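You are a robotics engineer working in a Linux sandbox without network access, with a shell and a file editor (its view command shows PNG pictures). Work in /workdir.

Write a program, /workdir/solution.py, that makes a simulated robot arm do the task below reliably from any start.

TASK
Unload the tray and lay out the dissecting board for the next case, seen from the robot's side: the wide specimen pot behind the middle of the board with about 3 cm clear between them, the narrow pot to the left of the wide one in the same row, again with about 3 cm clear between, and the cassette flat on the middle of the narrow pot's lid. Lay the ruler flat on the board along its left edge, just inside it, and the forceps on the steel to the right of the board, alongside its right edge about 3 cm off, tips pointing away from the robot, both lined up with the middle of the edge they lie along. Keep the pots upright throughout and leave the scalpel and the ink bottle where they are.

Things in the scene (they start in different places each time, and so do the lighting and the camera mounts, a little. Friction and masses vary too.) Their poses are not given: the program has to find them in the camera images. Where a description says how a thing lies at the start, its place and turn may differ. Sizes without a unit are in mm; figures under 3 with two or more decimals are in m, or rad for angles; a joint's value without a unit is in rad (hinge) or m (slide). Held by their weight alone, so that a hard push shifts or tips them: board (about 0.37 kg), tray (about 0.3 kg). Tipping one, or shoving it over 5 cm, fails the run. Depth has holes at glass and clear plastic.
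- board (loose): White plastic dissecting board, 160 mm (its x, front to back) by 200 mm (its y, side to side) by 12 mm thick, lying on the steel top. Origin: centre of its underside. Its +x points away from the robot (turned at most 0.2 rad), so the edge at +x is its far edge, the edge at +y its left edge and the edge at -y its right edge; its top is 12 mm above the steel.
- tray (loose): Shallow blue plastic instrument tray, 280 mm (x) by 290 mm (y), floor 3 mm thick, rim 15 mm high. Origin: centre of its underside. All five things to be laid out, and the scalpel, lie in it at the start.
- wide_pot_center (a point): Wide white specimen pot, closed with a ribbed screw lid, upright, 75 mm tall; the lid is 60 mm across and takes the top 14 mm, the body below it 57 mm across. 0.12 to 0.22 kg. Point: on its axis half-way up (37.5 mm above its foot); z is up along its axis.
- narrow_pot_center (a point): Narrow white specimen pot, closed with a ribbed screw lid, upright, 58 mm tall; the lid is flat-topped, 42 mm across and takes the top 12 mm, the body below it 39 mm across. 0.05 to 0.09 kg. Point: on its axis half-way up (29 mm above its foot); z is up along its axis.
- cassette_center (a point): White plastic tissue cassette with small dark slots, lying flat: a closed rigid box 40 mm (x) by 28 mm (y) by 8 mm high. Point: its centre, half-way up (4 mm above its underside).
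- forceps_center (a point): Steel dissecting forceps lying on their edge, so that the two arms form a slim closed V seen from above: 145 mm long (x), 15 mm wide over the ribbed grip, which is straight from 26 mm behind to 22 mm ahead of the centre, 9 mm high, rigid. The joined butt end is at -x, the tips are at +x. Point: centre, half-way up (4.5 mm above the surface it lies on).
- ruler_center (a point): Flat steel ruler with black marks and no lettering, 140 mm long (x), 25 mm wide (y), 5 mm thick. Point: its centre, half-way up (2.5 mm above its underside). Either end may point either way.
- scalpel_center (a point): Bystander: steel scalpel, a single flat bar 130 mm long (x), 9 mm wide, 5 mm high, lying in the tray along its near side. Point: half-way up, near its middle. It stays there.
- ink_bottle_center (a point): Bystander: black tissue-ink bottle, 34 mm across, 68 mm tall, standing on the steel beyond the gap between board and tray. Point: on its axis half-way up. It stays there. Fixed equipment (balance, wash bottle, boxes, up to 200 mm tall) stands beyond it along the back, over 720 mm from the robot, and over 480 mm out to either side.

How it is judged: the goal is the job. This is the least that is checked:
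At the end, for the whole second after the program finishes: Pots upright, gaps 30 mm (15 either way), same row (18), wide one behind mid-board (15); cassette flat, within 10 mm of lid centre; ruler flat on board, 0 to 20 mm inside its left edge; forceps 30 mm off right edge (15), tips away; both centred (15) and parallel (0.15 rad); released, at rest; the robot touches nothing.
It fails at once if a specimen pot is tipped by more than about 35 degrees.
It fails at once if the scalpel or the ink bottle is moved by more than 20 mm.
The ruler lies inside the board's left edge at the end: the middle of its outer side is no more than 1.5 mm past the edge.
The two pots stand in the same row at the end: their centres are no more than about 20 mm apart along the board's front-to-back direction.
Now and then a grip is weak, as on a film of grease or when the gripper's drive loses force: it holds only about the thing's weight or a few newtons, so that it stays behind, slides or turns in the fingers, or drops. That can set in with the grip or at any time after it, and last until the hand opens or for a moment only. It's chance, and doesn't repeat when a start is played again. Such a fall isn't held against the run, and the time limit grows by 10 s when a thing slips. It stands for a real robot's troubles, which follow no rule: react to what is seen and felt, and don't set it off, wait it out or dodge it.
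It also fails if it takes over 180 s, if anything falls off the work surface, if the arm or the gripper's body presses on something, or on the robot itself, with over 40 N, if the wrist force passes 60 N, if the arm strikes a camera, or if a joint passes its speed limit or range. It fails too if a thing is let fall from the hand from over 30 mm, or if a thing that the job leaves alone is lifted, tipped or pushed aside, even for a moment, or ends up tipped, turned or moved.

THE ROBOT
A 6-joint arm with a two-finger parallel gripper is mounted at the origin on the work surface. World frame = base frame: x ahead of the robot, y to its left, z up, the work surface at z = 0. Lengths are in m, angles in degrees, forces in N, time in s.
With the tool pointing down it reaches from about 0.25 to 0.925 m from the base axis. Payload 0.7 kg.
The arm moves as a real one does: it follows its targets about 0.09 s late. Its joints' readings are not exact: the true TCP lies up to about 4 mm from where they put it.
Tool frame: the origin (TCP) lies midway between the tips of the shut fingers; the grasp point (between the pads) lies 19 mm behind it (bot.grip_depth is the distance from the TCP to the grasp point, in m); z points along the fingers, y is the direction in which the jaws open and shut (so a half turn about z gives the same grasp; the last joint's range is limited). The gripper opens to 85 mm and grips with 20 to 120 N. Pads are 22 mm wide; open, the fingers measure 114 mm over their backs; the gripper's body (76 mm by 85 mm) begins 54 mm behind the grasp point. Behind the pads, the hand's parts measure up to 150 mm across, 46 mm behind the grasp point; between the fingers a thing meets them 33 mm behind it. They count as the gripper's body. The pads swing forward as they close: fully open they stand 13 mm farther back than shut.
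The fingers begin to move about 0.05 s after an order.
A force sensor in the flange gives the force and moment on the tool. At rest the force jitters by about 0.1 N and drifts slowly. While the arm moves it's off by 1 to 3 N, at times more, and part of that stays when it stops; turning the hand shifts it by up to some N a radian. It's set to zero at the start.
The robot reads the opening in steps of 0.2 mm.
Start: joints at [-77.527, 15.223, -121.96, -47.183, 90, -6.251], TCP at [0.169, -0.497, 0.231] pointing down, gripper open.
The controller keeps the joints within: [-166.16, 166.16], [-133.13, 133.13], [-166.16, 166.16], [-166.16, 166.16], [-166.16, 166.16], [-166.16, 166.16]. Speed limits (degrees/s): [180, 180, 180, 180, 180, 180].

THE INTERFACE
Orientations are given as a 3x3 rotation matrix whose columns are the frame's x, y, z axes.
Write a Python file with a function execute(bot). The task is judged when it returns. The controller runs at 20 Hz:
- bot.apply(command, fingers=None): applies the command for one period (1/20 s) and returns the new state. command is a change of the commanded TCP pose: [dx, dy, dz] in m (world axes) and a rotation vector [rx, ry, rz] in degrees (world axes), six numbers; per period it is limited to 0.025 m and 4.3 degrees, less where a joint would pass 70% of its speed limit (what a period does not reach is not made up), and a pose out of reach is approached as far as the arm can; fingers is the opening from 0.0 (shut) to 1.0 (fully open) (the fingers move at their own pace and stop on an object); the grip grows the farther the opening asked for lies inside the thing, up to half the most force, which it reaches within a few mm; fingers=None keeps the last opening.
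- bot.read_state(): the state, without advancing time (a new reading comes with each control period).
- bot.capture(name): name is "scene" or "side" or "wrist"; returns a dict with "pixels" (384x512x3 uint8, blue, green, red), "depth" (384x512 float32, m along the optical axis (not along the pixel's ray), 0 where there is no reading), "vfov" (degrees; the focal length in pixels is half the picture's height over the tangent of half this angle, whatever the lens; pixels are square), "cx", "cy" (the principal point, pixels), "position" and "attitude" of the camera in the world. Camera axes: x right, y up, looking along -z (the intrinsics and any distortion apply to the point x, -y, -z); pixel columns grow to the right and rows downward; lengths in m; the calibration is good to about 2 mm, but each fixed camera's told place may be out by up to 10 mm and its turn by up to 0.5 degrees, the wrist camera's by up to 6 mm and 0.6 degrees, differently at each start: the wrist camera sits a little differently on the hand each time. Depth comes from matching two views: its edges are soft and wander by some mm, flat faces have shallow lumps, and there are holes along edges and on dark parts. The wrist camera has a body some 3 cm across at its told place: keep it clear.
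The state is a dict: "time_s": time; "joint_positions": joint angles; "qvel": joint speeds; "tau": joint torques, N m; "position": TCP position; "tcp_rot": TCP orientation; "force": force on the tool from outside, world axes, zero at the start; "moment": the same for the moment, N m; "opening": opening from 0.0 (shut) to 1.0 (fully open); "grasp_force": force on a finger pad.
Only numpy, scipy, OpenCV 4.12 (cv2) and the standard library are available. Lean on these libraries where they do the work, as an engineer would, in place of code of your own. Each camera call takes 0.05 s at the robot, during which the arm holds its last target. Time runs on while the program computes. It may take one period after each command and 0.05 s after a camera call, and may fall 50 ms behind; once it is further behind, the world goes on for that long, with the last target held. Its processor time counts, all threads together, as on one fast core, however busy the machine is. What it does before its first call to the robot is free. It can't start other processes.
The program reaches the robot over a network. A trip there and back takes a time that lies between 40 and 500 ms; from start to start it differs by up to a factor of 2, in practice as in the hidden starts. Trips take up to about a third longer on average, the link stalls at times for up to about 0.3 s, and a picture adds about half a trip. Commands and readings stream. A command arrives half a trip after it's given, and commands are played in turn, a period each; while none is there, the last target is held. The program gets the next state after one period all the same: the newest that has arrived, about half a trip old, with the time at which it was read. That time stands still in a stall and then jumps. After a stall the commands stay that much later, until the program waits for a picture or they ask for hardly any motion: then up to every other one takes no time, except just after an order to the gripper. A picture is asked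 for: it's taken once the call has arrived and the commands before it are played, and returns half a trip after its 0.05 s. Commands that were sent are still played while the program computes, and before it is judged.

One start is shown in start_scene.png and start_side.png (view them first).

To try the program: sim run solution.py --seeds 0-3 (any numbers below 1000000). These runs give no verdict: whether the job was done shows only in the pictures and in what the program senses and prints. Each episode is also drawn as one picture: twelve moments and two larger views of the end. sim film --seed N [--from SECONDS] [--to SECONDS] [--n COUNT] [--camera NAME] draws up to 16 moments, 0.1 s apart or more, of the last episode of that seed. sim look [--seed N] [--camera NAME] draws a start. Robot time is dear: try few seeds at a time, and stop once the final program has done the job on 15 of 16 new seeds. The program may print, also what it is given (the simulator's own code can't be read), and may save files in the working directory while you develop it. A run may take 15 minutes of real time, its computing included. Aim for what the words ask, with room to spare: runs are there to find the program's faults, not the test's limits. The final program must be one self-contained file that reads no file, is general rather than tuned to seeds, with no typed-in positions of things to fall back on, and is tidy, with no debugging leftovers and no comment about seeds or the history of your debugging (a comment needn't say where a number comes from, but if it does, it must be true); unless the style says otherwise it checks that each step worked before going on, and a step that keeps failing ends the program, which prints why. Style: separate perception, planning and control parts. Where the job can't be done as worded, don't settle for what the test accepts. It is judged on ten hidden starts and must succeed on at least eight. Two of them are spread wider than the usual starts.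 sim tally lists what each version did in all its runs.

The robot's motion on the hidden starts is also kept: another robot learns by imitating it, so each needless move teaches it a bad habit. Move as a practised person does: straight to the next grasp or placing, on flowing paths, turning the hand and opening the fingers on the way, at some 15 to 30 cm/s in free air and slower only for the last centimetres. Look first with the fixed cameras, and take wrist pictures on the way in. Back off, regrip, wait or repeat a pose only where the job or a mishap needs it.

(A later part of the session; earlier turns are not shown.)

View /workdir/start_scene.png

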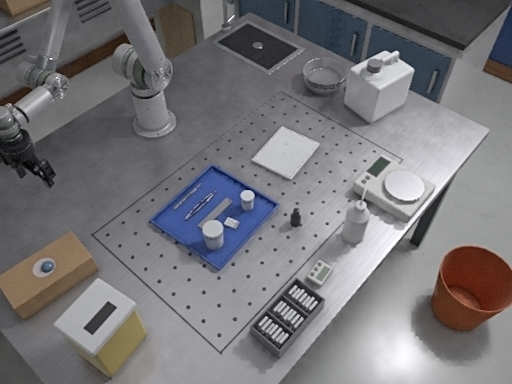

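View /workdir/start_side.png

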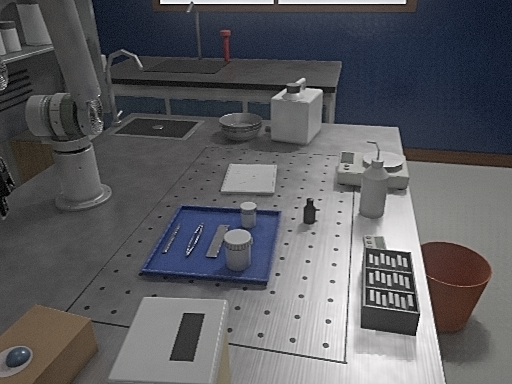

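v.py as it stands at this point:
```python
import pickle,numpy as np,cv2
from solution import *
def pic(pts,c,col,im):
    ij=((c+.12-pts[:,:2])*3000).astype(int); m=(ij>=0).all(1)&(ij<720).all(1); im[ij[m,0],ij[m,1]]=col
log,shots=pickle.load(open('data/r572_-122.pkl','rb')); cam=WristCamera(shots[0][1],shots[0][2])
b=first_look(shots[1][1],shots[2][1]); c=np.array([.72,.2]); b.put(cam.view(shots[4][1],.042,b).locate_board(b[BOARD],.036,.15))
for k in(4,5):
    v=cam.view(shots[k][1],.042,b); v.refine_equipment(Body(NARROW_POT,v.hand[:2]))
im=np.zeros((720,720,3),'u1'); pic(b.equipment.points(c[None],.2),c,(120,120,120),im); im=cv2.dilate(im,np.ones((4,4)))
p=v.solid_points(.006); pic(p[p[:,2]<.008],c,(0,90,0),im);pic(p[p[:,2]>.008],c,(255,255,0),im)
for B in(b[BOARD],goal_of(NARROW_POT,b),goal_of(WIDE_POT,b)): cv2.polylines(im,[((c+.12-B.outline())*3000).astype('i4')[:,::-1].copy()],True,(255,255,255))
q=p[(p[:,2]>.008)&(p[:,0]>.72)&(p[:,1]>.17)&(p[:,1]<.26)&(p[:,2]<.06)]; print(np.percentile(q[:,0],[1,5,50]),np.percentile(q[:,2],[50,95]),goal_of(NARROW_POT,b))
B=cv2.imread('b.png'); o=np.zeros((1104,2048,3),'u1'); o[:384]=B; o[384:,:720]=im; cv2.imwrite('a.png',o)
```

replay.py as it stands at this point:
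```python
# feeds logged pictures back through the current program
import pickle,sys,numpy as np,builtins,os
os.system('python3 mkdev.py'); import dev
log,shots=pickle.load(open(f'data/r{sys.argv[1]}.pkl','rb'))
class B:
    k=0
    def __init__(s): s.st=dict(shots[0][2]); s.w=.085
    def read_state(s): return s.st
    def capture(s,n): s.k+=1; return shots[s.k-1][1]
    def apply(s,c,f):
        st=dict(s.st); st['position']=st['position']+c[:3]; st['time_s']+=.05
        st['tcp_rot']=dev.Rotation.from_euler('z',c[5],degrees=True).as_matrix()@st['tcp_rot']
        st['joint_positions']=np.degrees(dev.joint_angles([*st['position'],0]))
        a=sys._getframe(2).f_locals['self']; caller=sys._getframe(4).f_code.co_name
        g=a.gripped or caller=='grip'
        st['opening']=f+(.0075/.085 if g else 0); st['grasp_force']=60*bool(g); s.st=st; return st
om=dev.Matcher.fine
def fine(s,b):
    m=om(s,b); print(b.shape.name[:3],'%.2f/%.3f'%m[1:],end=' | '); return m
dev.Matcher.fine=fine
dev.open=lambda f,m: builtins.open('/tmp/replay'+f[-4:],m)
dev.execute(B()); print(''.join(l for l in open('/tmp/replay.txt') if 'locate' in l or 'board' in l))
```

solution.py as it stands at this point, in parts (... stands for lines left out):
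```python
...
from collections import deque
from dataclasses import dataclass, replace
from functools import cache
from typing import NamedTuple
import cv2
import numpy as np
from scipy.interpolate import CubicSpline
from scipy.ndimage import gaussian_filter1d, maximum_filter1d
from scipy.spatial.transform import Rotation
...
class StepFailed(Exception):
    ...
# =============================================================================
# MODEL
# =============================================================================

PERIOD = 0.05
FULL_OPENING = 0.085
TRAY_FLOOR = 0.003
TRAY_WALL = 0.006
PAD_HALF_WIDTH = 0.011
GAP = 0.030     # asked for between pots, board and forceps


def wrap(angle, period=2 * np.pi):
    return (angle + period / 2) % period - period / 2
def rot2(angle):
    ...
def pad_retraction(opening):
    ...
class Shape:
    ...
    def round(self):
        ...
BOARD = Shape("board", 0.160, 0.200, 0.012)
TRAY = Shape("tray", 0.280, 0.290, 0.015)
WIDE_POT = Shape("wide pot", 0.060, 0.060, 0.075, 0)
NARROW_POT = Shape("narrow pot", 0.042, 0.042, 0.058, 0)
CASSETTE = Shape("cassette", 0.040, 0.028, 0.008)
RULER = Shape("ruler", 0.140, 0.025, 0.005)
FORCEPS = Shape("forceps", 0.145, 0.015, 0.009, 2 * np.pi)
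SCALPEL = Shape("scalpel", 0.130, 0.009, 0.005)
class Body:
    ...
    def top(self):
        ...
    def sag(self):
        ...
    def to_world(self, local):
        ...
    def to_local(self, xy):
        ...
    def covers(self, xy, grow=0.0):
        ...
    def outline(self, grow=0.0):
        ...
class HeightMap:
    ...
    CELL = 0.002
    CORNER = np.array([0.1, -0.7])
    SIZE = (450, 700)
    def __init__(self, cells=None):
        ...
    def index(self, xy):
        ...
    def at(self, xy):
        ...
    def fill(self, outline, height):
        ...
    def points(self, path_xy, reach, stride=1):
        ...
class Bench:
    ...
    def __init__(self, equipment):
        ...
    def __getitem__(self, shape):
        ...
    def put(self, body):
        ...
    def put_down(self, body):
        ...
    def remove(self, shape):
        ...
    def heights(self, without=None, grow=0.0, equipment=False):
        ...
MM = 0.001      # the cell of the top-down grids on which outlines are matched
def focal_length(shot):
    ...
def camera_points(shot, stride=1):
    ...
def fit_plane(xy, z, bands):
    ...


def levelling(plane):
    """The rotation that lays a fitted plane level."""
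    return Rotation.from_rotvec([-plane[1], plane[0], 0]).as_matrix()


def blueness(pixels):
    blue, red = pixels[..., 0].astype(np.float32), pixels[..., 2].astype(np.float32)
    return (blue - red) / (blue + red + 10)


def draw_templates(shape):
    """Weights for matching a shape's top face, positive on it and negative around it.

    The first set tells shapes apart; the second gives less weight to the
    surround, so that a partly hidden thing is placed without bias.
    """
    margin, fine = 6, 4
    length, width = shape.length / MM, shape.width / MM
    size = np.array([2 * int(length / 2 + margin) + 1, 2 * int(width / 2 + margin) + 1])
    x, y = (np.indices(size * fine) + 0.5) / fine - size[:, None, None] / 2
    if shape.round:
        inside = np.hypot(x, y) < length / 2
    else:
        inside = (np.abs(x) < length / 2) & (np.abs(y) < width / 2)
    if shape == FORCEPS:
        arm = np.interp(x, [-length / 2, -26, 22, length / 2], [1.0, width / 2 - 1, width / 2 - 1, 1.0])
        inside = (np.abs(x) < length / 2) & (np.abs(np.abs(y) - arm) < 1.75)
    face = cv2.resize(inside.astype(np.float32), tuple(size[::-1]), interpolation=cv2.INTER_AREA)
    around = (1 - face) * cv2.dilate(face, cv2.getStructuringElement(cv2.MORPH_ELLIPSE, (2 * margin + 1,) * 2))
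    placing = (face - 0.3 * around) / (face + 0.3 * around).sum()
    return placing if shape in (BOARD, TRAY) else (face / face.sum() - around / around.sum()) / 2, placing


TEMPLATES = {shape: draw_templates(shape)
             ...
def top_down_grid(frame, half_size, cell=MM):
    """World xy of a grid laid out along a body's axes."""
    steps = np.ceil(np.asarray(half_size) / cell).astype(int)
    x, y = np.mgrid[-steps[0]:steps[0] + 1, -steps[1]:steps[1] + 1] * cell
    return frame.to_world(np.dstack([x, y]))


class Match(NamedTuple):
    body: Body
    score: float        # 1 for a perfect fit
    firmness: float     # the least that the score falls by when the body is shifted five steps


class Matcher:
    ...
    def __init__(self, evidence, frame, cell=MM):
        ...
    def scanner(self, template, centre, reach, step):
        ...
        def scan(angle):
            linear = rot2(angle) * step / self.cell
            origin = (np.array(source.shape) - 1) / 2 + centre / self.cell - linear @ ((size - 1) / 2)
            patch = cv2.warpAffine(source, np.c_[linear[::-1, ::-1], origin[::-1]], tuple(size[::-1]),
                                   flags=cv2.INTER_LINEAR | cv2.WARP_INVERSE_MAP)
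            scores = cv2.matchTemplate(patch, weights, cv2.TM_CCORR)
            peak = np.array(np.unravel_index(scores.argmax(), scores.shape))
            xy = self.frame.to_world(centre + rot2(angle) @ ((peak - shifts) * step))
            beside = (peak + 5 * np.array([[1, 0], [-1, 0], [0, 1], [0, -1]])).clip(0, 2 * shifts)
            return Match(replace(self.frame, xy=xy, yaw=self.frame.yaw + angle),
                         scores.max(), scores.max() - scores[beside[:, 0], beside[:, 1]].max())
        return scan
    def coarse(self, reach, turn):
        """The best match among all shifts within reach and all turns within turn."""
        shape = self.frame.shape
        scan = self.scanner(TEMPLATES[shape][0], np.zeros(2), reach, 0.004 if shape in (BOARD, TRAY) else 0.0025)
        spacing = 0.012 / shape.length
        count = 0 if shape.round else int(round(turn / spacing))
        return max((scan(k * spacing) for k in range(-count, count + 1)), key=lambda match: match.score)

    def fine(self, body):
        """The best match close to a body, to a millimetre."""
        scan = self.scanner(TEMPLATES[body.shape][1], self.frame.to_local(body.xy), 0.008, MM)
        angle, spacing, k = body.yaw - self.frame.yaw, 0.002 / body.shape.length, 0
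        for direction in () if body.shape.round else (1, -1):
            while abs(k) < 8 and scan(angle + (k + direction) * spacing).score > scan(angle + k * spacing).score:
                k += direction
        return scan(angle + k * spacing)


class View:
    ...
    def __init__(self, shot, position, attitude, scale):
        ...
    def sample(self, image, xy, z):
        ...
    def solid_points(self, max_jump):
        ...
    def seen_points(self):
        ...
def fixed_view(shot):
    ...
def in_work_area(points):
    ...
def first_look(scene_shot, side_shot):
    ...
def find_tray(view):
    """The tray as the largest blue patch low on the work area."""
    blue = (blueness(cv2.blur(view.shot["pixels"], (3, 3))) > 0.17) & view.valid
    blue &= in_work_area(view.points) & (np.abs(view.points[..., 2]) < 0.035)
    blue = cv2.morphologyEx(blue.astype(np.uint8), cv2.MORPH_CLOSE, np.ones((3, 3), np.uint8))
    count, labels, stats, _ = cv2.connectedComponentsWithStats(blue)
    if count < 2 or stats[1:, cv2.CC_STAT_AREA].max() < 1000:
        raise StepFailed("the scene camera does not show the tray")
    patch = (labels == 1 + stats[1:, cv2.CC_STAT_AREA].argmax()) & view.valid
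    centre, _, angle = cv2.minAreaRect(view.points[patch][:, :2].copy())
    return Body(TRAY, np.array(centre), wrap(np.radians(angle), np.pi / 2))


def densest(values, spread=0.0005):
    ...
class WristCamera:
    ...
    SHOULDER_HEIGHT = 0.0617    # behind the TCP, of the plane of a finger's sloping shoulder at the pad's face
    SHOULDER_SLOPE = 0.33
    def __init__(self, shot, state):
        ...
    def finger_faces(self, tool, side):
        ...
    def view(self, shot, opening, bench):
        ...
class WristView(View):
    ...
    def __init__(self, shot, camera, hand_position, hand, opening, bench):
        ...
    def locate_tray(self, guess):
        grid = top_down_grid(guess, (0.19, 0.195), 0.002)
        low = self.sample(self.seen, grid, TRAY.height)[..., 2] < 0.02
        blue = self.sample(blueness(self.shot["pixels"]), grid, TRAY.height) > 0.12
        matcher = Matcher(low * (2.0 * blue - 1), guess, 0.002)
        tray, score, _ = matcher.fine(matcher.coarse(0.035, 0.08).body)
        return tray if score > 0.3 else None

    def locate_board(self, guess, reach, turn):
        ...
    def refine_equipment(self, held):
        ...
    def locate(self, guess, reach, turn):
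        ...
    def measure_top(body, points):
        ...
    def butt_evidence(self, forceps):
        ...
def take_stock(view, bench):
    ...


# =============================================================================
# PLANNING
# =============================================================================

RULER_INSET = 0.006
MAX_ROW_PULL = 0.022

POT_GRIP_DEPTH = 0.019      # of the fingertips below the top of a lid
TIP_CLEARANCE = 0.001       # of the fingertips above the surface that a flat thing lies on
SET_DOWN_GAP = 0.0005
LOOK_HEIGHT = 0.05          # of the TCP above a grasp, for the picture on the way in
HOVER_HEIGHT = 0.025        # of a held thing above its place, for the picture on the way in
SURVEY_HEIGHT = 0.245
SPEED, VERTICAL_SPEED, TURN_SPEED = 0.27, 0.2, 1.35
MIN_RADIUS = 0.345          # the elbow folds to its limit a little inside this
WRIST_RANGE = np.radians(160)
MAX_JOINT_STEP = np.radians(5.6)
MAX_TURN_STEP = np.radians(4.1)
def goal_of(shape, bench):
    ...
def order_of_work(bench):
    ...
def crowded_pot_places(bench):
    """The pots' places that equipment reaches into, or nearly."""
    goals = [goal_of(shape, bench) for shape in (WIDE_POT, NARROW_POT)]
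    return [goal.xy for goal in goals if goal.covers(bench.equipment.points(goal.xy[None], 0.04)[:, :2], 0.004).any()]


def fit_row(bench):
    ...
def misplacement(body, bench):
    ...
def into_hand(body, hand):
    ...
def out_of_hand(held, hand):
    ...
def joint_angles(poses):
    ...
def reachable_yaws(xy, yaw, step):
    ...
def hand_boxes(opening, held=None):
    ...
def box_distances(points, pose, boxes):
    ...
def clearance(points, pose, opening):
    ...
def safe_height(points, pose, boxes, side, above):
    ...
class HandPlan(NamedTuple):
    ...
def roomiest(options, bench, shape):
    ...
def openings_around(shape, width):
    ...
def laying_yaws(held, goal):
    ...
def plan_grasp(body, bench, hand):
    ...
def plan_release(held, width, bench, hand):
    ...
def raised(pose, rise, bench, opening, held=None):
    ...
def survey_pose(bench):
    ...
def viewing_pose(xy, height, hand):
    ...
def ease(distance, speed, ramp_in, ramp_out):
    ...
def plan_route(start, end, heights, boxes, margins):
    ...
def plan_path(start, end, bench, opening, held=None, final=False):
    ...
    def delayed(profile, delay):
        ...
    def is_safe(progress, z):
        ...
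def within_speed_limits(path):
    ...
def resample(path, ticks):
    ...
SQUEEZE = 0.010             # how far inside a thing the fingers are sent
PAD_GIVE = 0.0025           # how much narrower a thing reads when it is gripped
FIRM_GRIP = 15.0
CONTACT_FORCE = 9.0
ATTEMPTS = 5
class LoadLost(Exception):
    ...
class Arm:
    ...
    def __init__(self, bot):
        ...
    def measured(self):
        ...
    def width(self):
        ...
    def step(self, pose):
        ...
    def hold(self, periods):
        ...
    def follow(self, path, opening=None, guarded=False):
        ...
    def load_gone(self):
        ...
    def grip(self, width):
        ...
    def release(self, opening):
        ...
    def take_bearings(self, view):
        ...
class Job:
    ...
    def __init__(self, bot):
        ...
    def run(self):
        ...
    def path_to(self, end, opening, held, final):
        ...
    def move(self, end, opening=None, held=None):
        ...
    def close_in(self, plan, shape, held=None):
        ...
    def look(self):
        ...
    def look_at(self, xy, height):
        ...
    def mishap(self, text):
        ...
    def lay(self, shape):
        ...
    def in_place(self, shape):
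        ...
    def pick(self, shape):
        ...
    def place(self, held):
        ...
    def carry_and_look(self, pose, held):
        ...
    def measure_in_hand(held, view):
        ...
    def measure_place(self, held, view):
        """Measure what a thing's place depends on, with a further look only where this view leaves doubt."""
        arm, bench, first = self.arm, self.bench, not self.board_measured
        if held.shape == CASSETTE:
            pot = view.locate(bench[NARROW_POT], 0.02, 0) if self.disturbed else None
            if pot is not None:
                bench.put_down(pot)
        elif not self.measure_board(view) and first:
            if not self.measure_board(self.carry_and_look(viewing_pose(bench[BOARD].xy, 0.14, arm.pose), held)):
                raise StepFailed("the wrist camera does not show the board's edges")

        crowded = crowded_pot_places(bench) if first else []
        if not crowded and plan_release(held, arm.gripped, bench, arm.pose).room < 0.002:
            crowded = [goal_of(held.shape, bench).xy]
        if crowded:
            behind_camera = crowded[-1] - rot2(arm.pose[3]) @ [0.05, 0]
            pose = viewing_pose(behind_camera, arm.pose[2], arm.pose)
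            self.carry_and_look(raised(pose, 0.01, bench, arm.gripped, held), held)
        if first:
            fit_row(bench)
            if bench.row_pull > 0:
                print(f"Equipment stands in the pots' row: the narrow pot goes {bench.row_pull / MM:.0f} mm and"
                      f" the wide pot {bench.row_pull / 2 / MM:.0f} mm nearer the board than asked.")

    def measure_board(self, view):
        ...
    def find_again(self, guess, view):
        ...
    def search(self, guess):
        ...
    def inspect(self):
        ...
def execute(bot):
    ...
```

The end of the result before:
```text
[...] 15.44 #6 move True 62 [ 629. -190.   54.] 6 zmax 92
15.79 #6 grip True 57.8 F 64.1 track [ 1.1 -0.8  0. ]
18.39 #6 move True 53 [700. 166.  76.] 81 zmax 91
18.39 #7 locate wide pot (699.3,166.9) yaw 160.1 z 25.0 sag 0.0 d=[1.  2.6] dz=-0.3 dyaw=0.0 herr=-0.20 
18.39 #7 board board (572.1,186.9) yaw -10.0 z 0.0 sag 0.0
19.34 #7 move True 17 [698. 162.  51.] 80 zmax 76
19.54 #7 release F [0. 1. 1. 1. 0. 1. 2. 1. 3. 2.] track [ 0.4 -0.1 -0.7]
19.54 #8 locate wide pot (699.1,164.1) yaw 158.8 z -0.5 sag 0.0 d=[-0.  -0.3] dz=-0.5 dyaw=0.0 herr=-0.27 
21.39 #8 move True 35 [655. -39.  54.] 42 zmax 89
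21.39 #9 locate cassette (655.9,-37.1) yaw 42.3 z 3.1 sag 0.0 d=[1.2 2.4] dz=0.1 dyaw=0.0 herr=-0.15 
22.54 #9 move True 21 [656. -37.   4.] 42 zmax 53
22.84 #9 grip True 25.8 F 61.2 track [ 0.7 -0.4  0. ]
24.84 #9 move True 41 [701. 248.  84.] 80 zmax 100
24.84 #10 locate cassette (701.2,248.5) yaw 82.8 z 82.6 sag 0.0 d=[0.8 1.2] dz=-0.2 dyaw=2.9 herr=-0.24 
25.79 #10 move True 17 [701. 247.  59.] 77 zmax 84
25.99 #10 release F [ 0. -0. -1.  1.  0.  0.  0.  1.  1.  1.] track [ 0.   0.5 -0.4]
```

```bash
cd /workdir; python3 - <<'E'
s=open('solution.py').read()
def rep(a,b):
    global s
    assert s.count(a)==1,(s.count(a),a); s=s.replace(a,b)
rep('''            peak = np.array(np.unravel_index(scores.argmax(), scores.shape))
            xy = self.frame.to_world(centre + rot2(angle) @ ((peak - shifts) * step))
            beside = (peak + 5 * np.array([[1, 0], [-1, 0], [0, 1], [0, -1]])).clip(0, 2 * shifts)
            return Match(replace(self.frame, xy=xy, yaw=self.frame.yaw + angle),
                         scores.max(), scores.max() - scores[beside[:, 0], beside[:, 1]].max())
''','''            peak, score, firmness = summit(scores)
            xy = self.frame.to_world(centre + rot2(angle) @ ((peak - shifts) * step))
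            return Match(replace(self.frame, xy=xy, yaw=self.frame.yaw + angle), score, firmness)
''')
rep('''class Match(NamedTuple):''','''def summit(scores):
    """Where a grid of scores peaks, between its cells, how high, and its least fall five cells away."""
    peak, top = np.array(np.unravel_index(scores.argmax(), scores.shape)), scores.max()

    def beside(cells):
        return scores[tuple((peak + cells * np.eye(2, dtype=int)).clip(0, len(scores) - 1).T)]

    slope, bend = (beside(1) - beside(-1)) / 2, 2 * top - beside(1) - beside(-1)
    shift = slope / (bend + 1e-9)
    return peak + shift, top + slope @ shift / 2, top - max(*beside(5), *beside(-5))


class Match(NamedTuple):''')
rep('''    firmness: float     # the least that the score falls by when the body is shifted five steps''','''    firmness: float     # small if the body could be shifted some way and fit as well''')
rep('''"""The best match close to a body, to a millimetre."""''','''"""The best match close to a body."""''')
rep("0.002 / body.shape.length, 0\n","0.0015 / body.shape.length, 0\n")
rep("while abs(k) < 8 and","while abs(k) < 10 and")
open('solution.py','w').write(s)
E
python3 replay.py 572_-122 | grep "board\|Equip\|narrow pot \["; python3 replay.py 521_-233 | grep "board\|narrow pot \["; cat > v.py <<'E'
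import pickle,numpy as np,cv2
from solution import *
def pic(pts,c,col,im):
    ij=((c+.12-pts[:,:2])*3000).astype(int); m=(ij>=0).all(1)&(ij<720).all(1); im[ij[m,0],ij[m,1]]=col
log,shots=pickle.load(open('data/r572_-122.pkl','rb')); cam=WristCamera(shots[0][1],shots[0][2])
b=first_look(shots[1][1],shots[2][1]); c=np.array([.72,.2]); b.put(cam.view(shots[4][1],.042,b).locate_board(b[BOARD],.036,.15))
for k in(4,5):
    v=cam.view(shots[k][1],.042,b); v.refine_equipment(Body(NARROW_POT,v.hand[:2],z=v.hand[2]-.039))
im=np.zeros((720,720,3),'u1'); pic(b.equipment.points(c[None],.2),c,(120,120,120),im); im=cv2.dilate(im,np.ones((4,4)))
p=v.solid_points(.006); pic(p[p[:,2]<.008],c,(0,90,0),im);pic(p[p[:,2]>.008],c,(255,255,0),im); fit_row(b)
for B in(b[BOARD],goal_of(NARROW_POT,b),goal_of(WIDE_POT,b)): cv2.polylines(im,[((c+.12-B.outline())*3000).astype('i4')[:,::-1].copy()],True,(255,255,255))
cv2.imwrite('a.png',im)
E
python3 v.py
```

View /workdir/a.png

View /workdir/pics/film_14_4.png

```text
tra 0.73/0.003 | wid 0.80/0.090 | nar 0.82/0.126 | rul 0.89/0.056 | cas 0.86/0.188 | sca 0.75/0.031 | for 0.57/0.047 | nar 0.84/0.145 | boa 0.28/0.008 | Equipment stands in the pots' row: the narrow pot goes 22 mm and the wide pot 11 mm nearer the board than asked.
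narrow pot [-0.4  0.3]  z0; wide pot [-1.1 -3. ]  z0; cassette [-1.7 -2.8] 89.5 z-0; ruler [ 0.9 -1.5] -0.5 z0; forceps [-2.1 -0.9] 0.0 z0; 572_-122
6.77 #4 board board (573.5,186.3) yaw -9.1 z 0.0 sag 0.0
16.82 #7 board board (572.7,186.6) yaw -9.7 z 0.0 sag 0.0
29.37 #13 board board (571.3,186.6) yaw -9.7 z 0.0 sag 0.0
35.87 #16 board board (570.2,186.2) yaw -9.1 z 0.0 sag 0.0
43.82 #19 board board (572.8,186.4) yaw -9.1 z 0.0 sag 0.0
narrow pot [-0.3  1.8]  z0; wide pot [-0.1  3.6]  z0; cassette [-0.2  0.6] 0.5 z-0; ruler [-1.6 -1. ] 1.2 z0; forceps [-1.2 -1.2] 0.1 z0; 521_-233
7.23 #4 board board (508.3,282.6) yaw -8.1 z 0.0 sag 0.0
14.68 #6 board board (509.3,283.8) yaw -8.6 z 0.0 sag 0.0
31.33 #12 board board (507.3,284.1) yaw -9.1 z 0.0 sag 0.0
38.63 #15 board board (507.0,283.0) yaw -9.7 z 0.0 sag 0.0
41.33 #17 board board (508.4,282.8) yaw -9.1 z 0.0 sag 0.0
```

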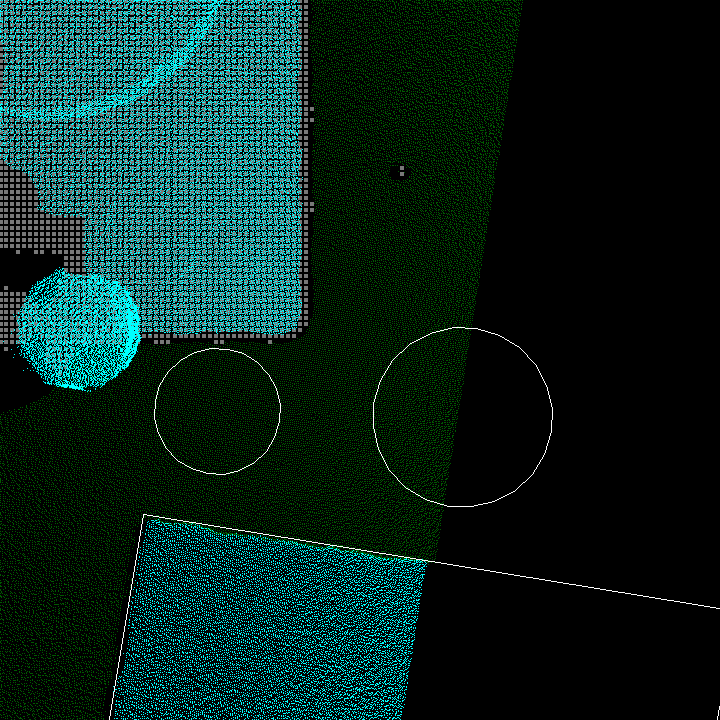

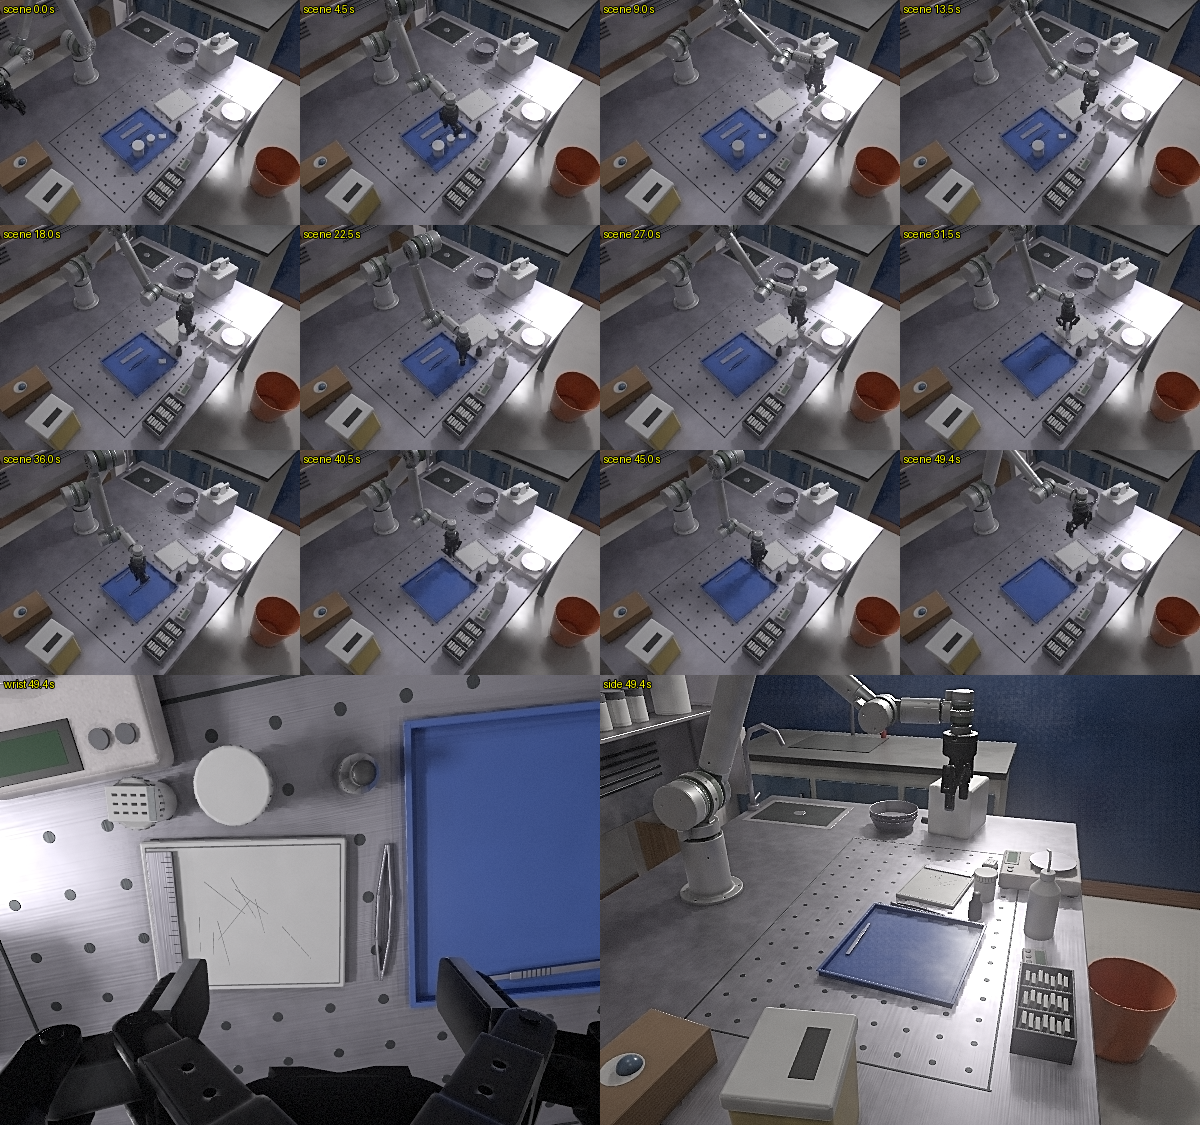

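```bash
cd /workdir; tail -18 data/r572_-122.txt; cat > v.py <<'E'
import pickle,numpy as np,cv2,glob
from solution import *
for fn in glob.glob('data/r*.pkl'):
    log,shots=pickle.load(open(fn,'rb')); cam=WristCamera(shots[0][1],shots[0][2])
    b=first_look(shots[1][1],shots[2][1]); v=cam.view(shots[3][1],.085,b); t=v.locate_tray(b[TRAY])
    m=v.valid&(v.points[...,2]>.011)&(v.points[...,2]<.02)&(blueness(v.shot['pixels'])>.12); L=t.to_local(v.points[m][:,:2])*1000
    r=[]
    for a in(0,1):
        for sg in(-1,1):
            q=L[(sg*L[:,a]>125)&(abs(L[:,1-a])<120)]; r.append(np.round(np.percentile(q[:,a],[5,50,95]),0) if len(q) else None)
    print(fn,r,np.percentile(v.points[m][:,2],[50,90]).round(4), round(cam.scale,4), round(v.height_error*1000,2))
E
python3 v.py
```

```text
33.35 #14 locate ruler (585.6,266.2) yaw 170.0 z 12.0 sag 0.0 d=[ 0.3 -1.1] dz=-0.0 dyaw=0.0 herr=-0.21 
35.75 #14 move True 46 [ 572. -119.   54.] 85 zmax 54
35.75 #15 locate forceps (571.3,-118.4) yaw 85.3 z 2.3 sag 0.0 d=[-0.8  0.8] dz=-0.7 dyaw=0.0 herr=0.05 butt 0.88
36.91 #15 move True 21 [ 571. -118.    4.] 85 zmax 54
37.21 #15 grip True 12.7 F 61.4 track [-0.5 -0.3  0. ]
39.41 #15 move True 45 [547.  52.  26.] -10 zmax 41
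39.41 #16 locate None  
39.41 #16 board board (570.9,186.1) yaw -10.0 z 0.0 sag 0.0
40.41 #16 move True 18 [498.  59.  36.] -10 zmax 41
45.76 #17 move True 105 [547.  51.   1.] -10 zmax 36
45.96 #17 release F [0. 0. 0. 0. 1. 0. 1. 0. 1. 1.] track [ 0.1 -0.3  0.2]
45.96 #18 locate forceps (547.9,50.4) yaw -10.0 z -0.4 sag 0.0 d=[ 0.9 -0.3] dz=-0.4 dyaw=0.0 herr=0.09 butt 0.00
47.81 #18 move True 35 [620. 117. 245.] -10 zmax 245
47.81 #19 board board (573.1,186.7) yaw -9.3 z 0.0 sag 0.0
47.81 #19 locate wide pot (698.6,162.8) yaw 158.8 z -0.6 sag 0.0 d=[-0.5 -1.3] dz=-0.6 dyaw=0.0 herr=0.55 
47.81 #19 locate cassette (699.9,244.9) yaw 80.0 z 57.7 sag 0.0 d=[-0.6 -3.2] dz=-0.3 dyaw=0.0 herr=0.55 
47.81 #19 locate ruler (586.4,265.1) yaw 170.0 z 12.0 sag 0.0 d=[ 0.8 -1.1] dz=-0.0 dyaw=0.0 herr=0.55 
47.81 #19 locate forceps (549.3,50.4) yaw -10.0 z -2.1 sag 0.0 d=[ 1.4 -0. ] dz=-2.1 dyaw=0.0 herr=0.55 butt 0.38
data/r521_-233.pkl [array([-144., -140., -137.]), array([134., 137., 140.]), array([-145., -142., -139.]), array([142., 145., 149.])] [0.014  0.0154] 0.9911 0.92
data/r572_-122.pkl [array([-145., -141., -138.]), array([134., 136., 140.]), array([-145., -142., -139.]), array([142., 145., 150.])] [0.014  0.0154] 0.9975 0.57
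data/r366_309.pkl [array([-145., -141., -138.]), array([134., 136., 140.]), array([-151., -146., -141.]), array([137., 140., 144.])] [0.014  0.0155] 0.9886 0.53
data/r440_326.pkl [array([-139., -135., -132.]), array([140., 142., 146.]), array([-151., -146., -144.]), array([137., 140., 144.])] [0.014  0.0154] 0.9951 0.57
data/r433_-277.pkl [array([-145., -140., -138.]), array([134., 137., 140.]), array([-145., -141., -139.]), array([143., 145., 150.])] [0.014  0.0154] 0.9948 0.56
data/r470_-224.pkl [array([-145., -140., -138.]), array([134., 136., 140.]), array([-145., -142., -139.]), array([143., 145., 150.])] [0.014  0.0154] 0.9919 0.57
data/r381_291.pkl [array([-144., -139., -135.]), array([135., 139., 143.]), array([-150., -144., -140.]), array([138., 142., 146.])] [0.0141 0.0155] 0.9978 0.37
```

```bash
cd /workdir; python3 - <<'E'
s=open('solution.py').read()
def rep(a,b):
    global s
    assert s.count(a)==1,(s.count(a),a); s=s.replace(a,b)
rep("TRAY_WALL = 0.006","TRAY_WALL = 0.004")
rep("MAX_ROW_PULL = 0.022","MAX_ROW_PULL = 0.020")
rep("[:, :2], 0.004).any()]","[:, :2], 0.002).any()]")
rep('''    face = cv2.resize(inside''','''    if shape == TRAY:
        inside &= (np.abs(x) > length / 2 - TRAY_WALL / MM) | (np.abs(y) > width / 2 - TRAY_WALL / MM)
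    face = cv2.resize(inside''')
rep("placing if shape in (BOARD, TRAY) else","placing if shape == BOARD else")
rep('''        grid = top_down_grid(guess, (0.19, 0.195), 0.002)
        low = self.sample(self.seen, grid, TRAY.height)[..., 2] < 0.02
        blue = self.sample(blueness(self.shot["pixels"]), grid, TRAY.height) > 0.12
        matcher = Matcher(low * (2.0 * blue - 1), guess, 0.002)
''','''        """The tray, by its rim."""
        grid = top_down_grid(guess, (0.19, 0.195), 0.002)
        height = self.sample(self.seen, grid, TRAY.height)[..., 2]
        evidence = np.where(height < TRAY.height + 0.008, np.clip((height - 0.01) / 0.002, -1, 1), 0)
        matcher = Matcher(evidence, guess, 0.002)
''')
rep("        spacing = 0.012 / shape.length\n","        spacing = (0.008 if shape == TRAY else 0.012) / shape.length\n")
rep('''def blueness(pixels):
    blue, red = pixels[..., 0].astype(np.float32), pixels[..., 2].astype(np.float32)
    return (blue - red) / (blue + red + 10)


''','')
rep('''    blue = (blueness(cv2.blur(view.shot["pixels"], (3, 3))) > 0.17) & view.valid
''','''    b, _, r = cv2.split(cv2.blur(view.shot["pixels"], (3, 3)).astype(np.float32))
    blue = ((b - r) / (b + r + 10) > 0.17) & view.valid
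''')
rep('''    }[shape]
''','''    }[shape]
    if shape == FORCEPS:        # a tray standing very close must leave room for a finger
        to_tray = (np.abs(bench[TRAY].to_local(board.to_world([x, y]))) - [TRAY.length / 2, TRAY.width / 2]).max()
        y += np.clip(0.025 - to_tray, 0, 0.006)
''')
rep('''        if not crowded and plan_release(held, arm.gripped, bench, arm.pose).room < 0.002:
            crowded = [goal_of(held.shape, bench).xy]
''','''        release = plan_release(held, arm.gripped, bench, arm.pose)
        if clearance(bench.equipment.points(release.pose[None, :2], 0.125), release.pose, release.opening) < 0.002:
            crowded = crowded or [release.pose[:2]]
''')
open('solution.py','w').write(s)
s=open('replay.py').read()
s=s.replace("dev.Matcher.fine=fine","""dev.Matcher.fine=fine
oc=dev.Matcher.coarse
def co(s,*a):
    m=oc(s,*a); print('c%.2f'%m[1],end=' '); return m
dev.Matcher.coarse=co""")
open('replay.py','w').write(s)
E
python3 v.py 2>&1 | tail -1; sed -i 's/&(blueness(v.shot\[.pixels.\])>.12)//' v.py; python3 v.py; for r in 521_-233 440_326 470_-224 381_291; do python3 replay.py $r | head -1; done; python3 - <<'E'
import pickle,numpy as np
from solution import *
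log,shots=pickle.load(open('data/r572_-122.pkl','rb')); cam=WristCamera(shots[0][1],shots[0][2])
b=first_look(shots[1][1],shots[2][1]); take_stock(cam.view(shots[3][1],.085,b),b); b.put(Body(BOARD,np.array([.572,.186]),-.165))
of,oc=Matcher.fine,Matcher.coarse
Matcher.fine=lambda s,*a:(print(of(s,*a)),of(s,*a))[1]; Matcher.coarse=lambda s,*a:(print(oc(s,*a)),oc(s,*a))[1]
v=cam.view(shots[16][1],.0152,b); print(v.locate(Body(FORCEPS,v.hand[:2],v.hand[3],v.hand[2]-.001),.02,.1))
print(b[BOARD].to_local(goal_of(FORCEPS,b).xy), plan_release(Body(FORCEPS,np.zeros(2),0,-.001),.0152,b,v.hand))
E
```

```text
NameError: name 'blueness' is not defined
data/r521_-233.pkl [array([-143., -138., -136.]), array([136., 277., 344.]), array([-146., -143., -140.]), array([141., 143., 153.])] [0.0143 0.018 ] 0.9911 0.93
data/r572_-122.pkl [array([-143., -139., -136.]), array([137., 245., 295.]), array([-147., -143., -140.]), array([142., 212., 236.])] [0.0139 0.0178] 0.9975 0.58
data/r366_309.pkl [array([-143., -138., -136.]), array([136., 138., 142.]), array([-149., -144., -140.]), array([140., 143., 147.])] [0.0139 0.0155] 0.9886 0.53
data/r440_326.pkl [array([-143., -139., -136.]), array([136., 140., 284.]), array([-149., -144., -141.]), array([140., 143., 146.])] [0.014  0.0157] 0.9951 0.57
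data/r433_-277.pkl [array([-143., -139., -136.]), array([135., 138., 142.]), array([-147., -143., -141.]), array([141., 144., 162.])] [0.0139 0.0155] 0.9948 0.56
data/r470_-224.pkl [array([-143., -139., -136.]), array([136., 141., 359.]), array([-146., -143., -140.]), array([142., 147., 267.])] [0.0141 0.0176] 0.9919 0.57
data/r381_291.pkl [array([-144., -139., -136.]), array([136., 139., 142.]), array([-149., -144., -141.]), array([140., 143., 146.])] [0.014  0.0155] 0.9978 0.37
c0.68 c0.34 tra 0.62/0.345 | c0.76 wid 0.86/0.103 | c0.80 nar 0.81/0.179 | c0.74 rul 0.89/0.055 | c0.75 cas 0.86/0.192 | c0.60 sca 0.76/0.035 | c0.51 for 0.68/0.054 | c0.47 nar 0.84/0.138 | c0.28 boa 0.29/0.009 | c0.77 nar 0.91/0.210 | c0.50 wid 0.88/0.120 | c0.39 boa 0.40/0.008 | c0.78 wid 0.92/0.172 | c0.77 cas 0.91/0.201 | c0.53 cas 0.77/0.065 | c0.70 cas 0.87/0.224 | c0.82 rul 0.92/0.059 | c0.53 rul 0.71/0.024 | c0.37 boa 0.38/0.010 | c0.67 rul 0.79/0.021 | c0.41 for 0.54/0.047 | c0.30 for 0.33/0.025 | c0.38 boa 0.39/0.011 | c0.33 for 0.44/0.022 | c0.73 boa 0.76/0.024 | c0.82 wid 0.85/0.107 | c0.66 cas 0.82/0.149 | c0.74 rul 0.86/0.032 | c0.50 for 0.65/0.056 | OK
c0.71 c0.43 tra 0.65/0.387 | c0.82 wid 0.83/0.102 | c0.79 nar 0.86/0.214 | c0.78 rul 0.88/0.056 | c0.70 cas 0.88/0.183 | c0.59 sca 0.73/0.028 | c0.43 for 0.63/0.035 | c0.58 wid 0.89/0.126 | c0.45 boa 0.46/0.012 | c0.80 wid 0.92/0.178 | c0.47 nar 0.84/0.140 | c0.26 boa 0.27/0.007 | c0.77 nar 0.91/0.215 | c0.76 cas 0.90/0.207 | c0.53 cas 0.75/0.053 | c0.71 cas 0.86/0.210 | c0.83 rul 0.92/0.057 | c0.56 rul 0.73/0.024 | c0.38 boa 0.39/0.004 | c0.69 rul 0.80/0.024 | c0.44 for 0.57/0.047 | c0.31 for 0.34/0.026 | c0.34 boa 0.35/0.012 | c0.36 for 0.46/0.031 | c0.74 boa 0.76/0.024 | c0.82 wid 0.85/0.103 | c0.64 cas 0.78/0.134 | c0.71 rul 0.81/0.027 | c0.52 for 0.69/0.048 | OK
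c0.69 c0.36 tra 0.61/0.353 | c0.76 wid 0.89/0.132 | c0.78 nar 0.81/0.120 | c0.77 rul 0.87/0.052 | c0.74 cas 0.88/0.181 | c0.59 sca 0.72/0.026 | c0.51 for 0.71/0.051 | c0.48 nar 0.84/0.121 | c0.25 boa 0.26/0.008 | c0.78 nar 0.92/0.229 | c0.51 wid 0.88/0.114 | c0.36 boa 0.37/0.010 | c0.78 wid 0.91/0.168 | c0.77 cas 0.90/0.193 | c0.50 cas 0.72/0.124 | c0.69 cas 0.87/0.200 | c0.83 rul 0.92/0.059 | c0.54 rul 0.70/0.000 | c0.34 boa 0.35/0.009 | c0.68 rul 0.80/0.024 | c0.45 for 0.58/0.050 | c0.31 for 0.35/0.016 | c0.36 boa 0.37/0.014 | c0.36 for 0.45/0.030 | c0.73 boa 0.75/0.024 | c0.83 wid 0.84/0.111 | c0.67 cas 0.85/0.178 | c0.69 rul 0.80/0.021 | c0.52 for 0.64/0.043 | OK
c0.71 c0.40 tra 0.63/0.366 | c0.79 wid 0.86/0.131 | c0.80 nar 0.77/0.171 | c0.75 rul 0.89/0.052 | c0.73 cas 0.89/0.197 | c0.60 sca 0.75/0.030 | c0.37 for 0.59/0.045 | c0.55 wid 0.88/0.116 | c0.45 boa 0.46/0.012 | c0.78 wid 0.91/0.158 | c0.47 nar 0.83/0.141 | c0.28 boa 0.29/0.008 | c0.77 nar 0.91/0.221 | c0.77 cas 0.90/0.207 | c0.54 cas 0.78/0.056 | c0.71 cas 0.87/0.227 | c0.82 rul 0.93/0.059 | c0.54 rul 0.69/0.023 | c0.34 boa 0.35/0.009 | c0.67 rul 0.79/0.021 | c0.44 for 0.57/0.050 | c0.31 for 0.35/0.026 | c0.35 boa 0.36/0.012 | c0.34 for 0.46/0.026 | c0.73 boa 0.76/0.026 | c0.82 wid 0.83/0.106 | c0.66 cas 0.82/0.159 | c0.70 rul 0.82/0.023 | c0.52 for 0.67/0.049 | OK
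Match(body=Body(shape=Shape(name='forceps', length=0.145, width=0.015, height=0.009, symmetry=6.283185307179586), xy=array([0.55102047, 0.04945676]), yaw=np.float64(-0.17847259390909195), z=np.float64(0.02790914137694264), slope=(0.0, 0.0)), score=np.float32(0.2883095), firmness=np.float32(0.07258326))
Match(body=Body(shape=Shape(name='forceps', length=0.145, width=0.015, height=0.009, symmetry=6.283185307179586), xy=array([0.54937565, 0.04951738]), yaw=np.float64(-0.17847259390909195), z=np.float64(0.027347403350528605), slope=(np.float64(0.045862669291339225), np.float64(0.0))), score=np.float32(0.30576402), firmness=np.float32(0.028047383))
Body(shape=Shape(name='forceps', length=0.145, width=0.015, height=0.009, symmetry=6.283185307179586), xy=array([0.54937565, 0.04951738]), yaw=np.float64(-0.17847259390909195), z=np.float64(0.027494010554929747), slope=(np.float64(0.0), np.float64(0.0)))
[ 2.67866189e-17 -1.36219651e-01] HandPlan(pose=array([ 0.5496256 ,  0.05163044,  0.0015    , -0.165     ]), opening=0.0232, width=0.0152, room=np.float64(-0.0023664859227151627))
```

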